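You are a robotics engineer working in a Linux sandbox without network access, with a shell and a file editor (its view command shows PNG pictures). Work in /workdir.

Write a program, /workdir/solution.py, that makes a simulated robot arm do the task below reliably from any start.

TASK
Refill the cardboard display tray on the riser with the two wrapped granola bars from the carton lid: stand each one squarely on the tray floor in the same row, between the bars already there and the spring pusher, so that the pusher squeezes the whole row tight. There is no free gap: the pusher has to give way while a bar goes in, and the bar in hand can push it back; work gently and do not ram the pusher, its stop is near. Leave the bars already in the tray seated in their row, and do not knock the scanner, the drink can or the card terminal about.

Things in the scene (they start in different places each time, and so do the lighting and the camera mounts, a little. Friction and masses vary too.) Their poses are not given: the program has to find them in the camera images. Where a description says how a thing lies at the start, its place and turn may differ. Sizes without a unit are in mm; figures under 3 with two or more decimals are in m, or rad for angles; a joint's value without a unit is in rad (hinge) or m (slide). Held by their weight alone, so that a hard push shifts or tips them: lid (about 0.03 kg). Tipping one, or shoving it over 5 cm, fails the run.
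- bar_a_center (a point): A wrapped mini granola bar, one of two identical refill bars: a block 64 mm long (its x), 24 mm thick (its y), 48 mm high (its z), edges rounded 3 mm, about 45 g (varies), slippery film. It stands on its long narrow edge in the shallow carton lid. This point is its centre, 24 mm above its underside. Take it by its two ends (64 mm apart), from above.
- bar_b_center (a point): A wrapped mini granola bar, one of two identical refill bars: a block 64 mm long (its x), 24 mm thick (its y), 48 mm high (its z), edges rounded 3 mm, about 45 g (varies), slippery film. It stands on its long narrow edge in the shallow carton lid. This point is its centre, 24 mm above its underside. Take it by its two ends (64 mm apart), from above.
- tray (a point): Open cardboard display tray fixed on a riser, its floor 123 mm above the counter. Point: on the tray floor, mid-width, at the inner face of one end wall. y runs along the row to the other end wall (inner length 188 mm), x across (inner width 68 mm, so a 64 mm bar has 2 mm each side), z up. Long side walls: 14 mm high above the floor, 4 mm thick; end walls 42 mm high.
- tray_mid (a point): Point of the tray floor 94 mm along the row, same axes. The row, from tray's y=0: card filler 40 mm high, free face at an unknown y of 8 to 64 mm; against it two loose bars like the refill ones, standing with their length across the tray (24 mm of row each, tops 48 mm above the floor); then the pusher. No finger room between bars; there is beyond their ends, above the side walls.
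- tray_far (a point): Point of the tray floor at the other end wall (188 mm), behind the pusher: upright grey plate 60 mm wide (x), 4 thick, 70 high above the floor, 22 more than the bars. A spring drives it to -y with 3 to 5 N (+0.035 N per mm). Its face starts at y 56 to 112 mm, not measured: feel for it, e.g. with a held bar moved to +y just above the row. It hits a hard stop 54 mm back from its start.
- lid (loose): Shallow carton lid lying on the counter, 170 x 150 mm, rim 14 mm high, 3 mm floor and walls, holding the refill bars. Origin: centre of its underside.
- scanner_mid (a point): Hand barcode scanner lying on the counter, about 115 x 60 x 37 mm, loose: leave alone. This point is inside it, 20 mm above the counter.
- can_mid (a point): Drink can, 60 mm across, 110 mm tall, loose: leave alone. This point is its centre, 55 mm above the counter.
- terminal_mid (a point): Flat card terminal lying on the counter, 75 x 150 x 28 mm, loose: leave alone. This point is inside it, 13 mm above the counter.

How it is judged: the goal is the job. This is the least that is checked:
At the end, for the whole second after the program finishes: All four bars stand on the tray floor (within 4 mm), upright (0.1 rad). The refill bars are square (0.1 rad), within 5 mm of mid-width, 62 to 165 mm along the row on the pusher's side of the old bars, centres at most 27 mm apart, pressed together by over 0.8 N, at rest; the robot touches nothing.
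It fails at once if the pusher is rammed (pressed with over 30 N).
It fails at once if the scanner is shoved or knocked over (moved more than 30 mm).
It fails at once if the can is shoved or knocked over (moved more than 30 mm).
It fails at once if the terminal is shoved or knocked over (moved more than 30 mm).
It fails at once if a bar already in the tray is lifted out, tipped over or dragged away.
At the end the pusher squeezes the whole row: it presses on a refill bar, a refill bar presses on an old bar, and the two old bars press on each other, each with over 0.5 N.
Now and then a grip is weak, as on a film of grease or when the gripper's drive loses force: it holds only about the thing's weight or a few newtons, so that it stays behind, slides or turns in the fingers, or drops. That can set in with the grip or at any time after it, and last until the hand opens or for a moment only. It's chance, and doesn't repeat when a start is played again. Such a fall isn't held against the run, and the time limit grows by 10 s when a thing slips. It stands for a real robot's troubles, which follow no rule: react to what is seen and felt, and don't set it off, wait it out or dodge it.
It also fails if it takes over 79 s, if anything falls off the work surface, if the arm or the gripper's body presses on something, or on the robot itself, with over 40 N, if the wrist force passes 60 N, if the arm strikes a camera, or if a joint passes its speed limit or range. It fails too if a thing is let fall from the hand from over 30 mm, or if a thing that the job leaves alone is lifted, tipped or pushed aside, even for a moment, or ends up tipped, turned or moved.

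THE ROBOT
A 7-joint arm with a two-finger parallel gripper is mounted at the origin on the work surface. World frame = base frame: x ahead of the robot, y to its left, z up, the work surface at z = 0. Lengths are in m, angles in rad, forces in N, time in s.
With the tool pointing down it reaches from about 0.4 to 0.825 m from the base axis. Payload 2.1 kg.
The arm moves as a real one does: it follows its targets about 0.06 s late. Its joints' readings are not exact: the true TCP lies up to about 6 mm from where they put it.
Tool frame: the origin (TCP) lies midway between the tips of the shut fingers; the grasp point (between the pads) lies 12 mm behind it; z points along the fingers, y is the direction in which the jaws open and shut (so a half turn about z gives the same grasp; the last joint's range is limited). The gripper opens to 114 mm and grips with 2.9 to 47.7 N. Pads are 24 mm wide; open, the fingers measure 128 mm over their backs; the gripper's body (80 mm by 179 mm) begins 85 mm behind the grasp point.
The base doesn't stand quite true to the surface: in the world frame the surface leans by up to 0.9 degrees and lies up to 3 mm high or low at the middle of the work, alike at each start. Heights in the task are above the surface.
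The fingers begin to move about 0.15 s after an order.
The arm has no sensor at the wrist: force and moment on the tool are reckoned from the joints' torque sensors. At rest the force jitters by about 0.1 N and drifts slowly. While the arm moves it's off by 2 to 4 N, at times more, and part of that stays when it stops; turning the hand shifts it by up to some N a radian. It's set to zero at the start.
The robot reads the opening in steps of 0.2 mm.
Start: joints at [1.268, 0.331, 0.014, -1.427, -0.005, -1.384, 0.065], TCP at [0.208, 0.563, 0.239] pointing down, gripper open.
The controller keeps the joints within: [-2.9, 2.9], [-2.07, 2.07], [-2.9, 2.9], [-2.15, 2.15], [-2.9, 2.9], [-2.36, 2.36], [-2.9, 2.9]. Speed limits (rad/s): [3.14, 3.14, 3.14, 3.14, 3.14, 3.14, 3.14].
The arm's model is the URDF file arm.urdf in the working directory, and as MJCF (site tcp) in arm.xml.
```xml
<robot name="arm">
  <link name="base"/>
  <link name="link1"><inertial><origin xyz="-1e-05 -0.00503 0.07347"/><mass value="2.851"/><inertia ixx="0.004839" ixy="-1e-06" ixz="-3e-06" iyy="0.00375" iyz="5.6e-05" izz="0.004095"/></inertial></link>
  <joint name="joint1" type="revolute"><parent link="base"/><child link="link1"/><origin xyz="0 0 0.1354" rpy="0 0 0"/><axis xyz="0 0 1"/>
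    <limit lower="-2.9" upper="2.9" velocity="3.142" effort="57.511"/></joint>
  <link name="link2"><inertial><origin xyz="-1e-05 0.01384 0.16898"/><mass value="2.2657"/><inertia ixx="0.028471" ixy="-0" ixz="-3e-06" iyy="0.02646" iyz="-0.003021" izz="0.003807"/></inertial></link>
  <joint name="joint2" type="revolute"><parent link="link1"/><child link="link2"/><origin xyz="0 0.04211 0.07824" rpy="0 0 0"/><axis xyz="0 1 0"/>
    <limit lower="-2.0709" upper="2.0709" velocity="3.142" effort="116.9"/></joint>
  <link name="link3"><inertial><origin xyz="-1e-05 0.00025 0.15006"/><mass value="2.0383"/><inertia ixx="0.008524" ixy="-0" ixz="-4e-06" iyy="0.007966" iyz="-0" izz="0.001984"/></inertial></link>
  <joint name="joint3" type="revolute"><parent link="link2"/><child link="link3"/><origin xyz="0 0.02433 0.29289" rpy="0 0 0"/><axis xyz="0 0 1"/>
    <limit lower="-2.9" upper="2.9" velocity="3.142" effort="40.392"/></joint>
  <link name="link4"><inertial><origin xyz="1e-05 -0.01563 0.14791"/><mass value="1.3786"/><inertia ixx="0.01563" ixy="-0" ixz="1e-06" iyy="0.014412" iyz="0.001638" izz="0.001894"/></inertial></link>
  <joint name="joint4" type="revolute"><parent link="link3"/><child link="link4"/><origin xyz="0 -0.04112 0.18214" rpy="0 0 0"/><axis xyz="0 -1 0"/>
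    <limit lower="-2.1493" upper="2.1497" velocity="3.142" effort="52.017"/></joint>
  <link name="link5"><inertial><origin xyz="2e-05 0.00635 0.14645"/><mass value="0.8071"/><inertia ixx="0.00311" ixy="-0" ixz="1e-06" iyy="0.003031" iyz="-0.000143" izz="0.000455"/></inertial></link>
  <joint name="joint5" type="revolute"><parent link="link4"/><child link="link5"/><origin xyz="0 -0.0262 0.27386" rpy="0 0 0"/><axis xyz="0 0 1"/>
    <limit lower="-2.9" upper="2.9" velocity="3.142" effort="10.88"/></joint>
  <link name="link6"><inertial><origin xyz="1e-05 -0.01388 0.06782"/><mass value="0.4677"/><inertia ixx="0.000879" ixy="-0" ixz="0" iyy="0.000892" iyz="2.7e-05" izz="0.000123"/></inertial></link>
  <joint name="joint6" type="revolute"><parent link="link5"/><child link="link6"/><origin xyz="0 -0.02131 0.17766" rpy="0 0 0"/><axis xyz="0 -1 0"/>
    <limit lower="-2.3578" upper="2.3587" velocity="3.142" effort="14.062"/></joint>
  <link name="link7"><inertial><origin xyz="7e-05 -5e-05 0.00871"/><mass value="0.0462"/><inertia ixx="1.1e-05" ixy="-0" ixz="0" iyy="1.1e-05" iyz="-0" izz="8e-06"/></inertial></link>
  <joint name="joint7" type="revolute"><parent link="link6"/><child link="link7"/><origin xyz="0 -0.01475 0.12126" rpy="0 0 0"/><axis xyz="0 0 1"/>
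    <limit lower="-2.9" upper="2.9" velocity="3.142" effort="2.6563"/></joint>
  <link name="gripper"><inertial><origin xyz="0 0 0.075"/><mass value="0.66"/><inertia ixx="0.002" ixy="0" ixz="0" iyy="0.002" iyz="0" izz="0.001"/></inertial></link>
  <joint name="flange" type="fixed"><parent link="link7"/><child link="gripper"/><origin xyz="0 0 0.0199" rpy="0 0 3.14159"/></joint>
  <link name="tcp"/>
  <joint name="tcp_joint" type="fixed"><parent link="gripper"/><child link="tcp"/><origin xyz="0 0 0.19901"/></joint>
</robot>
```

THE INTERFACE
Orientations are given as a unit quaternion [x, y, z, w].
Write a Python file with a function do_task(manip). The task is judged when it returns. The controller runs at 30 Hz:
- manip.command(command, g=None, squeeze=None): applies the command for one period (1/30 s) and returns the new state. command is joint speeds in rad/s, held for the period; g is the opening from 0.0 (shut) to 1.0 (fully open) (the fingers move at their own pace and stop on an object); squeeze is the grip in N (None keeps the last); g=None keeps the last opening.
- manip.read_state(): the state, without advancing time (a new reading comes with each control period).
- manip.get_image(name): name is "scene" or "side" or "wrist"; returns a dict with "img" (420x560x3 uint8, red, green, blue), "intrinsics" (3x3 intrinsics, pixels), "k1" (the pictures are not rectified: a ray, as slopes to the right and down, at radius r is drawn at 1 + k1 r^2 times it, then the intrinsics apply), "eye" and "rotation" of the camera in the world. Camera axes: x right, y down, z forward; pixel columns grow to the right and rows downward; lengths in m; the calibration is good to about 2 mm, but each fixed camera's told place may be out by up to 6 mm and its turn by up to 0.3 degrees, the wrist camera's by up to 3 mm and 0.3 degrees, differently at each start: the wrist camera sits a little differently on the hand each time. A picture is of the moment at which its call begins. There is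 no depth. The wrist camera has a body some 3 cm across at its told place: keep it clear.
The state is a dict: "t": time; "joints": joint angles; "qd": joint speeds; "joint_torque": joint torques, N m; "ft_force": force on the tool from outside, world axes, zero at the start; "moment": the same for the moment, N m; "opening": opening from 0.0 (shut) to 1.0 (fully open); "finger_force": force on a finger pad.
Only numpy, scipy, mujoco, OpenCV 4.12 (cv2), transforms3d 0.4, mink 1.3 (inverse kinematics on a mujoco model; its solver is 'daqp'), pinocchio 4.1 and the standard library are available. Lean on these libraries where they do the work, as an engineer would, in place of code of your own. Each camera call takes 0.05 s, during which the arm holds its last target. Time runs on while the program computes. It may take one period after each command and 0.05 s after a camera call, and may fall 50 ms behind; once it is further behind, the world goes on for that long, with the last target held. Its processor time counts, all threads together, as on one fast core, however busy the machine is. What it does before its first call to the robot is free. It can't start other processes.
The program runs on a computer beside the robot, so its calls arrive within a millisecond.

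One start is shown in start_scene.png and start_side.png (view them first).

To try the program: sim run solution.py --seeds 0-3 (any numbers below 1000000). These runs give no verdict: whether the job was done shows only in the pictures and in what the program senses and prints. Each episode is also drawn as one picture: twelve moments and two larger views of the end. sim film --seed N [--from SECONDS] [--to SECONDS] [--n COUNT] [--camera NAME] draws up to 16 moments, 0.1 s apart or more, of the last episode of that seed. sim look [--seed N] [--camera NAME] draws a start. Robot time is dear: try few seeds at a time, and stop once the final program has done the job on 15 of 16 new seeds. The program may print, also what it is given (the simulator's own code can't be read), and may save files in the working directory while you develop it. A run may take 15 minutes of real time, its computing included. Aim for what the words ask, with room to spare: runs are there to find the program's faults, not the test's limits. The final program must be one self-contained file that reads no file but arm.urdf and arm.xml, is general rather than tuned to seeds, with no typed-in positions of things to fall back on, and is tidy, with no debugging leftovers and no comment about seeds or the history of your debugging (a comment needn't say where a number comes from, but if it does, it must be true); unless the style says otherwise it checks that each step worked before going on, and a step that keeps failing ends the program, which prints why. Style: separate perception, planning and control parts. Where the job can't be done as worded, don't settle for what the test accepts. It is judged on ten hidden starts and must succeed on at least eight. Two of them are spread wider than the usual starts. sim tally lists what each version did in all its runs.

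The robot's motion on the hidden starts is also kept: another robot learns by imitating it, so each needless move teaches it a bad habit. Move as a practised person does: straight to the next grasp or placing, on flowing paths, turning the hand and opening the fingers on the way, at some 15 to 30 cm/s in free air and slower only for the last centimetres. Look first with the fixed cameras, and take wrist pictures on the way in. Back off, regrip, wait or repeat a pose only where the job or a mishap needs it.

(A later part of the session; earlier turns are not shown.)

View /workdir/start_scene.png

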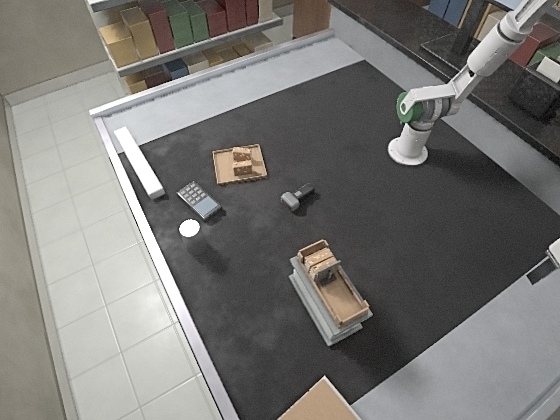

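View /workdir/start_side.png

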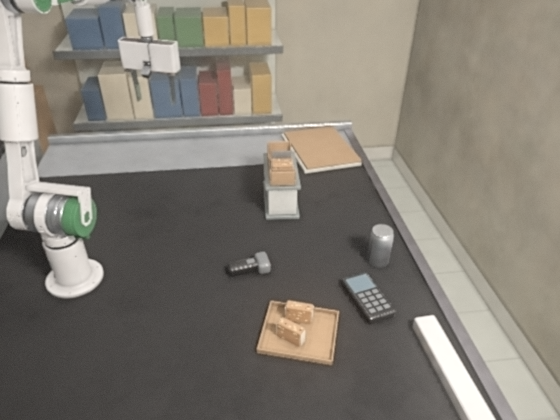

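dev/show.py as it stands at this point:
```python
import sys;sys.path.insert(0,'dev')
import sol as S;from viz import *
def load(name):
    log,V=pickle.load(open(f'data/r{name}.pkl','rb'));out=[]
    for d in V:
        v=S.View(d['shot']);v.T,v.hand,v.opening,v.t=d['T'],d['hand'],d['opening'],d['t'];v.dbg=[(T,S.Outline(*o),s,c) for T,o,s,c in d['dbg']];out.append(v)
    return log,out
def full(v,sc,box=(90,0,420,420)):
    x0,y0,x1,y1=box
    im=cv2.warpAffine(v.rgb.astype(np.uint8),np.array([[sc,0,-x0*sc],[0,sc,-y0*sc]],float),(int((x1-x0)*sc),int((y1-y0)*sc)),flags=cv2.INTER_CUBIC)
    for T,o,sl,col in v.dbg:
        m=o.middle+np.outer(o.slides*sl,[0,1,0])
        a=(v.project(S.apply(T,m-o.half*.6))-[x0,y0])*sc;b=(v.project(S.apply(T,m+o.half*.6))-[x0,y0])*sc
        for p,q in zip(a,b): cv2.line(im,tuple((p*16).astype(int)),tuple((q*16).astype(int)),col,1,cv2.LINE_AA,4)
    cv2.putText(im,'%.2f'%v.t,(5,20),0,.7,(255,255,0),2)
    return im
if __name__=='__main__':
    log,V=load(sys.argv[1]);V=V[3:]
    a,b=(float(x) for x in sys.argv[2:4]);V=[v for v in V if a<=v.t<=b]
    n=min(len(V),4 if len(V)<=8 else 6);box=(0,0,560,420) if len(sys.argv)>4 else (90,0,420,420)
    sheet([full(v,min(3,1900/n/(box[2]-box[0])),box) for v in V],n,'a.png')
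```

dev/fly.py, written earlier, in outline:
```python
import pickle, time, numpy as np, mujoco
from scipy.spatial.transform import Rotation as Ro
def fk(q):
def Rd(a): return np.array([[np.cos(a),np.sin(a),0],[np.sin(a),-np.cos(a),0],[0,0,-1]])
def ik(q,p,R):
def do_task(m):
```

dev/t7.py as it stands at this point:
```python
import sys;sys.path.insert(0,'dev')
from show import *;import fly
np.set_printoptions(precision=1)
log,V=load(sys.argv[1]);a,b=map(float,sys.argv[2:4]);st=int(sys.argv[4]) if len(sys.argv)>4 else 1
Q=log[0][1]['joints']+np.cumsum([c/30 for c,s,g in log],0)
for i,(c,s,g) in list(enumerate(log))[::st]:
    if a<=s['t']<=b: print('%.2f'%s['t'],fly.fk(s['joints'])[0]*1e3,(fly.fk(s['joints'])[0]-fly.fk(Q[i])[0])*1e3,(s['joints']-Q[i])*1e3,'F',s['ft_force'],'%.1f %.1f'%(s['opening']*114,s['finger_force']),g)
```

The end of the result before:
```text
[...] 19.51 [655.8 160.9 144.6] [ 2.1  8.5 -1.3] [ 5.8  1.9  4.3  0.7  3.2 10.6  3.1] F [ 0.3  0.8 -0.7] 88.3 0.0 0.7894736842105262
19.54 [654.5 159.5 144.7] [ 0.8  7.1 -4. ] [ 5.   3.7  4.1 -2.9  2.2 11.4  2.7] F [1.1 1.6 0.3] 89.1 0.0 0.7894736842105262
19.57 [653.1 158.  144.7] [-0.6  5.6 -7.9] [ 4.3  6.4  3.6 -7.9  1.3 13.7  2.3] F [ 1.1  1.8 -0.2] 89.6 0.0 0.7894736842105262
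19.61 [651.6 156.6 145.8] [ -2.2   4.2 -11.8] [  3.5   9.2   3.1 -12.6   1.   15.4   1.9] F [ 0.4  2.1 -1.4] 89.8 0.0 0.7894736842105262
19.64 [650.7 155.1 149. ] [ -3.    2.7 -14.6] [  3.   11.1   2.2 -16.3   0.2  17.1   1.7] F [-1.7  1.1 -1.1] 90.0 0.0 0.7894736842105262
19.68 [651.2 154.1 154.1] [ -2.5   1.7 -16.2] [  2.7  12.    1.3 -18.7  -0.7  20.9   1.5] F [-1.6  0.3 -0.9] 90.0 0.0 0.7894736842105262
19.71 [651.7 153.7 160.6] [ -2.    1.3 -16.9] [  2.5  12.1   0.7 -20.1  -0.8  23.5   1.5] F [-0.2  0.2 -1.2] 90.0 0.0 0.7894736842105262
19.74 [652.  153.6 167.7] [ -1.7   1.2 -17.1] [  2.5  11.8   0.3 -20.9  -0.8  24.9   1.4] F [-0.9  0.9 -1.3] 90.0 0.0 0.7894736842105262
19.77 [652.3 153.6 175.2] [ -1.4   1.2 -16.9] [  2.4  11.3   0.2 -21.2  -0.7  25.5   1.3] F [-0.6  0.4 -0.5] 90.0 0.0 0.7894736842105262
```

```bash
cd /workdir; cat > dev/t8.py <<'E'
import sys;sys.path.insert(0,'dev')
from show import *;import fly
np.set_printoptions(precision=2)
log,V=load(sys.argv[1])
t=np.array([s['t'] for c,s,g in log]);C=np.array([c for c,s,g in log]);J=np.array([s['joints'] for c,s,g in log])
Q=J[0]+np.cumsum(C/30,0);E=J-Q
ok=np.ones(len(t),bool);ok[:12]=0
for i in np.flatnonzero(np.diff(t)>.04): ok[i:i+8]=0
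ok&=~((t>8)&(t<10.3))&~(t>17)
for j in range(7):
  best=None
  for v0 in(.005,.01,.02,.04,.08):
   for d in (1,2,3):
    v=np.roll(C[:,j],d);a=np.roll(np.gradient(C[:,j])*30,1)
    A=np.c_[np.ones(len(t)),np.roll(C[:,j],1),np.tanh(v/v0),a][ok];x=np.linalg.lstsq(A,E[ok,j],rcond=None)[0];r=np.std(A@x-E[ok,j])
    if best is None or r<best[0]: best=(r,v0,d,x*1e3)
  print(j,round(best[0]*1e3,2),*best[1:])
E
python dev/t8.py 0; python dev/t7.py 0 8 10.2 2; sim film --seed 0 --from 18.8 --to 19.9 --n 8 --camera wrist
```

```text
0 1.28 0.08 3 [ -0.15 -57.9   -0.61  -1.85]
1 1.88 0.005 3 [ -1.12 -59.87  -1.05  -1.89]
2 2.09 0.08 3 [  -4.24 -178.28   11.07   -7.04]
3 1.32 0.02 3 [ -0.09 -60.1   -2.5   -0.73]
4 0.76 0.08 1 [ -4.31 470.59 -44.95   4.66]
5 2.18 0.08 3 [  2.06 -45.12  -3.91  -1.36]
6 2.07 0.08 1 [ -0.37 -54.96   0.99  -1.1 ]
8.04 [641.  112.6 194.1] [ 0.3 -4.2  1.5] [-1.6 -2.3 -2.4 -0.6 -5.1 -0.7 -3. ] F [ 0.3  1.3 -0.9] 66.4 34.6 0.0
8.16 [642.  114.3 192.1] [ 1.  -3.2  0.3] [-0.2 -0.2 -2.7 -0.4 -4.8  1.8 -0.9] F [ 0.   0.9 -1.1] 66.4 34.6 0.0
8.22 [642.1 114.5 192.1] [ 0.9 -3.5  0.4] [-0.5 -0.6 -2.9 -0.7 -4.9  1.6 -0.8] F [-0.7  0.6 -0.5] 66.4 34.6 0.0
8.29 [642.7 114.6 192.1] [ 0.9 -4.8  0.4] [-2.2 -1.4 -3.1 -1.8 -4.8  2.5 -1.5] F [-1.   0.2 -0.2] 66.4 34.6 0.0
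8.36 [643.8 114.8 192.1] [ 1.2 -6.9  0.6] [-5.  -2.3 -3.6 -2.9 -4.8  3.7 -2.4] F [-0.8 -0.4 -0.4] 66.4 34.6 0.0
8.43 [644.9 116.6 192.1] [ 1.4 -7.5  0.6] [-5.4 -2.6 -4.2 -3.3 -5.   4.5 -2.5] F [-1.2 -0.2 -0.6] 66.4 34.6 0.0
8.49 [645.3 117.6 192.1] [ 0.8 -9.1  0.6] [-5.  -2.6 -4.3 -3.8 -9.6  2.2 -9.2] F [-1.3 -1.5 -0.1] 66.1 34.6 0.0
8.56 [646.3 117.7 192.2] [  1.  -11.4   0.9] [ -4.7  -2.7  -6.5  -3.9 -13.2   1.4  -8.2] F [-2.3 -1.6  0.4] 66.1 34.6 0.0
8.62 [647.5 117.3 192.3] [  1.2 -14.4   1. ] [ -5.3  -2.8 -11.2  -4.3 -12.4   1.6  -7.1] F [-2.6 -4.1 -0.7] 66.1 34.6 0.0
8.69 [648.7 120.  192.3] [  1.5 -14.1   1.1] [ -5.5  -2.8 -11.1  -4.1 -11.6   2.3  -6.1] F [-2.6 -3.9 -0. ] 66.1 34.6 0.0
8.76 [649.9 123.5 192.2] [  1.7 -13.1   1. ] [ -5.   -2.7 -10.9  -3.8  -9.9   3.3  -5.2] F [-0.9 -3.6 -0.8] 66.1 34.6 0.0
8.82 [651.  127.  192.1] [  2.  -12.2   1. ] [ -4.8  -2.6 -10.1  -3.6  -9.4   4.   -4.5] F [-1.5 -3.6 -0.6] 66.1 34.6 0.0
8.89 [652.  130.6 192.1] [  2. -11.   1.] [-4.4 -2.7 -8.9 -3.4 -8.8  4.1 -4.1] F [-1.6 -3.8 -0.2] 66.1 34.6 0.0
8.96 [652.8 134.3 192. ] [ 1.8 -9.8  0.9] [-4.1 -2.6 -7.6 -3.4 -8.1  4.1 -3.9] F [-2.3 -5.9  0.3] 66.1 34.6 0.0
9.03 [653.5 138.  191.8] [ 1.7 -8.4  0.8] [-3.4 -2.4 -6.4 -3.1 -7.4  3.8 -3.5] F [-2.8 -6.1 -0. ] 66.1 34.6 0.0
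9.09 [654.  141.3 191.6] [ 1.7 -6.6  0.7] [-2.3 -1.6 -5.3 -2.  -6.6  3.5 -2.4] F [-2.4 -5.1  0.5] 66.1 34.6 0.0
9.16 [654.4 143.7 191.5] [ 1.9 -4.7  0.6] [-0.9 -0.6 -4.2 -0.6 -6.   3.3 -1.2] F [-1.3 -4.1  0.6] 66.1 34.6 0.0
9.22 [654.4 144.8 191.4] [ 1.9 -3.6  0.5] [-0.  -0.1 -3.6  0.1 -5.6  3.1 -0.5] F [-1.8 -4.7  1.4] 66.1 34.6 0.0
9.34 [654.4 145.2 191.4] [ 1.9 -3.2  0.8] [ 0.1 -0.2 -3.2  0.6 -5.4  2.7 -0.3] F [-1.  -4.6  1.6] 66.1 34.6 0.0
9.41 [654.4 145.4 191.4] [ 1.9 -3.   2.1] [ 0.  -0.8 -2.8  2.8 -5.4 -0.2 -0.2] F [-1.4 -4.5  2.3] 66.1 34.6 0.0
9.47 [654.6 145.8 191.3] [ 2.1 -2.6  5. ] [ 0.  -2.1 -2.3  7.4 -5.1 -5.4 -0.2] F [-2.5 -5.2  5.2] 66.1 34.6 0.0
9.54 [655.2 146.9 190.9] [ 2.7 -1.5  8.5] [ 0.5 -4.1 -1.7 12.5 -4.3 -9.9  0.3] F [-4.5 -4.4 12.8] 66.1 34.9 0.0
9.66 [656.4 149.5 190.2] [3.9 1.1 9.8] [ 2.2 -5.5 -1.1 13.6 -2.3 -6.2  0.5] F [-6.3 -3.6 19.3] 65.9 35.0 0.7894736842105262
9.72 [656.6 150.1 190.2] [4.1 1.7 9.8] [ 2.7 -5.6 -0.9 13.4 -2.3 -5.1  0.7] F [-5.9 -4.1 18.3] 65.9 34.9 0.7894736842105262
9.79 [657.2 150.7 189.8] [4.8 2.3 9.3] [ 2.8 -5.5 -0.7 12.6 -1.7 -1.8  0.7] F [-4.7 -4.   6. ] 66.4 2.8 0.7894736842105262
9.86 [657.9 157.3 184.1] [5.5 9.  3.7] [ 2.2 -1.4  4.3  7.3  9.  11.9  5. ] F [-0.7 -0.1 -0.4] 72.2 0.0 0.7894736842105262
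9.93 [653.1 161.7 181.7] [ 0.6 13.3  0.8] [7.8 0.2 7.4 3.7 8.8 5.4 8.8] F [-1.2  0.4  1.2] 80.7 0.0 0.7894736842105262
9.99 [654.2 159.3 181.6] [ 1.8 11.  -2. ] [ 6.8  1.9  6.7 -0.7  4.3 12.8  5.6] F [-1.6 -0.8 -0.4] 87.4 0.0 0.7894736842105262
10.06 [653.5 155.1 182.1] [ 1.   6.7 -8.3] [ 4.   5.5  4.6 -9.8  2.1 20.1  3.6] F [-0.2  1.6 -0.9] 89.4 0.0 0.7894736842105262
10.12 [650.1 151.3 187. ] [ -2.4   2.9 -14.4] [  3.1   9.5   2.  -17.9   0.5  18.3   2.9] F [ 0.2  2.  -1.4] 89.8 0.0 0.7894736842105262
10.19 [651.1 150.4 198.2] [ -1.4   2.  -17. ] [  2.7  10.5   0.8 -22.4  -0.   25.5   2.6] F [-1.  -0.1 -1.2] 90.0 0.0 0.7894736842105262
picture: /workdir/pics/part_0_0.png
```

```bash
cd /workdir; cat > dev/t9.py <<'E'
import sys;sys.path.insert(0,'dev')
from show import *;import fly
np.set_printoptions(precision=1)
log,V=load(sys.argv[1]);a,b=map(float,sys.argv[2:4])
t=np.array([s['t'] for c,s,g in log]);C=np.array([c for c,s,g in log]);J=np.array([s['joints'] for c,s,g in log])
Q=J[0]+np.cumsum(C/30,0);E=J-Q
for i in range(0,len(t),2):
    if a<t[i]<b: print('%.2f'%t[i],fly.fk(Q[i])[0]*1e3,'v',C[i]*100,'res',(E[i]+.06*C[i-1]-[0,.4,-3.3,.3,-4.9,2,-.5]*np.array(1e-3))*1e3,log[i][1]['joint_torque'][[1,3,5]])
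E
python dev/t9.py 0 18 19.1; echo;python dev/t9.py 0 12.2 13.6
```

```text
18.04 [654.3 152.7 191.3] v [ 0.5  0.1 -0.8  0.2  0.4 -0.  -0.3] res [ 0.1 -0.3 -0.4 -1.  -0.4 -0.3 -0.1] [-18.9  13.7   0.6]
18.16 [654.3 152.7 191. ] v [ 0.5  0.4 -0.8 -0.8  0.4  1.2 -0.3] res [ 0.1 -0.4 -0.5 -0.8 -0.2 -0.7  0. ] [-18.8  13.8   0.8]
18.23 [654.3 152.7 189.6] v [ 0.5  1.4 -0.8 -4.1  0.4  5.5 -0.3] res [ 0.1 -0.6 -0.5  0.1 -0.2 -1.8  0.1] [-18.4  12.5   1.5]
18.29 [654.2 152.7 186.7] v [ 0.5  2.5 -0.9 -7.7  0.4 10.1 -0.3] res [ 0.1 -0.7 -0.6  2.3 -0.2 -3.1  0.1] [-18.5   9.    1.5]
18.36 [654.2 152.7 182.8] v [ 0.5  3.  -0.9 -9.1  0.4 12.1 -0.3] res [ 0.1 -0.8 -0.6  4.5 -0.8 -1.8  0.2] [-18.3   9.5   2. ]
18.43 [654.1 152.7 178.8] v [ 0.5  3.1 -0.8 -9.   0.4 12.1 -0.3] res [-0.2 -0.7 -0.9  5.2 -0.9 -1.4  0.4] [-18.5   9.5   1.9]
18.49 [654.1 152.6 174.8] v [ 0.4  3.2 -0.7 -8.9  0.3 12.1 -0.3] res [-0.2 -0.6 -0.9  5.4 -1.  -1.4  0.7] [-18.4   8.9   1.5]
18.56 [654.  152.6 170.8] v [ 0.4  3.3 -0.7 -8.7  0.3 12.  -0.3] res [-0.3 -0.6 -0.9  5.5 -0.9 -1.3  0.9] [-18.7   9.5   1.8]
18.62 [654.  152.6 166.8] v [ 0.4  3.4 -0.7 -8.6  0.3 12.  -0.2] res [-0.3 -0.6 -1.   5.5 -0.9 -1.3  1.2] [-19.8  10.2   1.8]
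18.69 [653.9 152.5 162.8] v [ 0.4  3.5 -0.6 -8.5  0.3 12.  -0.2] res [-0.4 -0.6 -1.   5.5 -0.9 -1.2  1.4] [-19.2   9.8   1.8]
18.76 [653.9 152.5 158.8] v [ 0.3  3.6 -0.6 -8.4  0.3 11.9 -0.2] res [-0.4 -0.6 -1.   5.5 -0.8 -1.2  1.6] [-19.5   9.9   1.8]
18.82 [653.9 152.5 154.8] v [ 0.3  3.6 -0.5 -8.3  0.3 11.9 -0.2] res [-0.4 -0.5 -1.   5.5 -0.8 -1.2  1.9] [-19.4   9.9   1.8]
18.89 [653.8 152.5 150.8] v [ 0.3  3.7 -0.5 -8.1  0.2 11.9 -0.2] res [-0.4 -0.5 -1.1  5.5 -0.7 -1.2  2.2] [-19.1   8.9   1.3]
18.96 [653.8 152.4 146.8] v [ 0.3  3.7 -0.5 -7.7  0.2 11.3 -0.2] res [-0.4 -0.5 -1.1  5.4 -0.7 -1.   2.4] [-19.5   9.1   1.3]
19.02 [653.7 152.4 143.7] v [ 0.2  2.8 -0.4 -5.7  0.2  8.5 -0.2] res [-0.1 -1.7 -1.1  7.3 -1.2 -3.8  2.4] [-13.9   7.2   2.2]

12.24 [ 485.7 -267.6  157.1] v [-33.4   8.2   0.6  -1.5   0.1   9.7 -57.3] res [ -3.9  -4.7  -0.5   4.2  -0.1  -3.8 -10.1] [-13.4   9.3   1.5]
12.31 [ 482.5 -275.6  152.6] v [-21.2   8.9   1.2  -6.2  -0.1  15.2 -35. ] res [-3.7 -4.9 -2.4  4.7 -0.3 -4.1 -8.9] [-13.8   9.1   1.2]
12.38 [ 480.9 -279.5  145.4] v [-10.1  11.1   1.7 -13.7  -0.1  24.8 -15. ] res [-3.1 -5.2 -6.9  4.8 -0.3 -3.7 -7.3] [-12.5   8.2   1.3]
12.44 [ 480.5 -280.6  135.2] v [ -3.   14.4   1.9 -20.3  -0.1  34.8  -2.5] res [-2.8 -5.  -8.3  3.9 -2.  -1.7 -1.5] [-13.1   8.6   1.1]
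12.51 [ 480.5 -280.6  122.7] v [ -1.6  17.9   1.9 -23.4  -0.   41.4   0. ] res [-1.7 -4.1 -5.6  2.3  0.8 -0.7  2.3] [-13.4   8.6   1. ]
12.57 [ 480.5 -280.6  109.3] v [ -1.5  19.5   1.8 -22.8   0.   42.3   0. ] res [ 0.  -3.2 -0.7  1.7  1.4  0.4  3.3] [-14.6   9.    1.2]
12.69 [ 480.5 -280.6   96. ] v [ -1.4  20.6   1.7 -21.4   0.   42.    0.7] res [ 1.8  2.4  1.2 -4.6  1.6  7.4 -1.9] [-15.4   9.4   1.5]
12.76 [ 480.8 -280.6   82.9] v [ -0.9  22.5   1.3 -18.5   0.2  41.    9.4] res [ 1.2 -2.4  0.1  1.1  1.2  5.3 -3.3] [-12.8   8.    1.3]
12.82 [ 481.4 -280.8   70.3] v [ -0.4  22.7   0.9 -15.    0.3  37.7  15.9] res [ 0.3 -2.1 -0.1  1.4  1.3  7.7 -1.8] [-15.    8.    0.9]
12.89 [ 481.9 -280.9   59.6] v [ -0.8  18.9   1.2 -12.3   0.1  31.2   9.5] res [-0.7 -1.4 -0.3  1.2  1.   2.2 -0.5] [-16.5   8.8   1. ]
12.96 [ 482.  -280.9   51. ] v [ -1.3  15.    1.6 -10.7  -0.3  25.8   0.9] res [-0.8 -1.5 -0.2  0.9  1.1 -0.1 -0.3] [-16.9   8.4   1. ]
13.03 [ 482.  -280.9   43. ] v [ -1.2  14.8   1.5 -10.   -0.3  24.9   0.3] res [-0.7 -1.7 -0.1  1.   1.1  0.1 -0.4] [-16.    8.6   1.3]
13.09 [ 482.  -280.9   35.1] v [-1.2 14.7  1.5 -9.3 -0.3 23.9  0.3] res [-0.5 -1.2 -0.1  0.7  1.2  1.1 -0. ] [-16.2   8.6   1.3]
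13.16 [ 482.  -280.9   28.5] v [-1.1 12.1  1.4 -7.2 -0.4 19.3  0.3] res [-0.4 -0.5 -0.   0.1  1.   1.7  0.1] [-16.9   8.6   1.2]
13.22 [ 482.  -280.9   23.9] v [-1.   7.8  1.3 -4.6 -0.5 12.4  0.4] res [-0.2 -0.   0.  -0.3  0.9  1.6  0.1] [-17.5   8.4   1. ]
13.29 [ 482.  -280.9   21.6] v [-0.9  3.3  1.1 -2.1 -0.5  5.4  0.4] res [-0.1  0.1  0.1 -0.5  0.7  1.3  0.1] [-17.8   8.6   1.1]
13.36 [ 482.  -280.9   21. ] v [-0.8  0.4  1.  -0.5 -0.6  0.9  0.5] res [-0.  -0.1  0.  -0.3  0.6  0.8  0.2] [-17.2   9.    1.6]
13.43 [ 482.  -280.9   21. ] v [-0.8 -0.2  1.  -0.2 -0.5  0.   0.5] res [ 0.1 -0.5 -0.  -0.   0.5  0.6  0.2] [-16.9   9.3   1.8]
13.49 [ 482.  -280.9   21. ] v [-0.7 -0.2  0.9 -0.2 -0.5  0.   0.4] res [ 0.2 -0.5 -0.1  0.1  0.4  0.9  0.2] [-17.5   9.3   1.9]
13.56 [ 482.  -280.9   21. ] v [-0.7 -0.2  0.9 -0.2 -0.5  0.   0.4] res [ 0.2 -0.4 -0.1  0.2  0.4  0.9  0.2] [-17.8   9.1   1.9]
```

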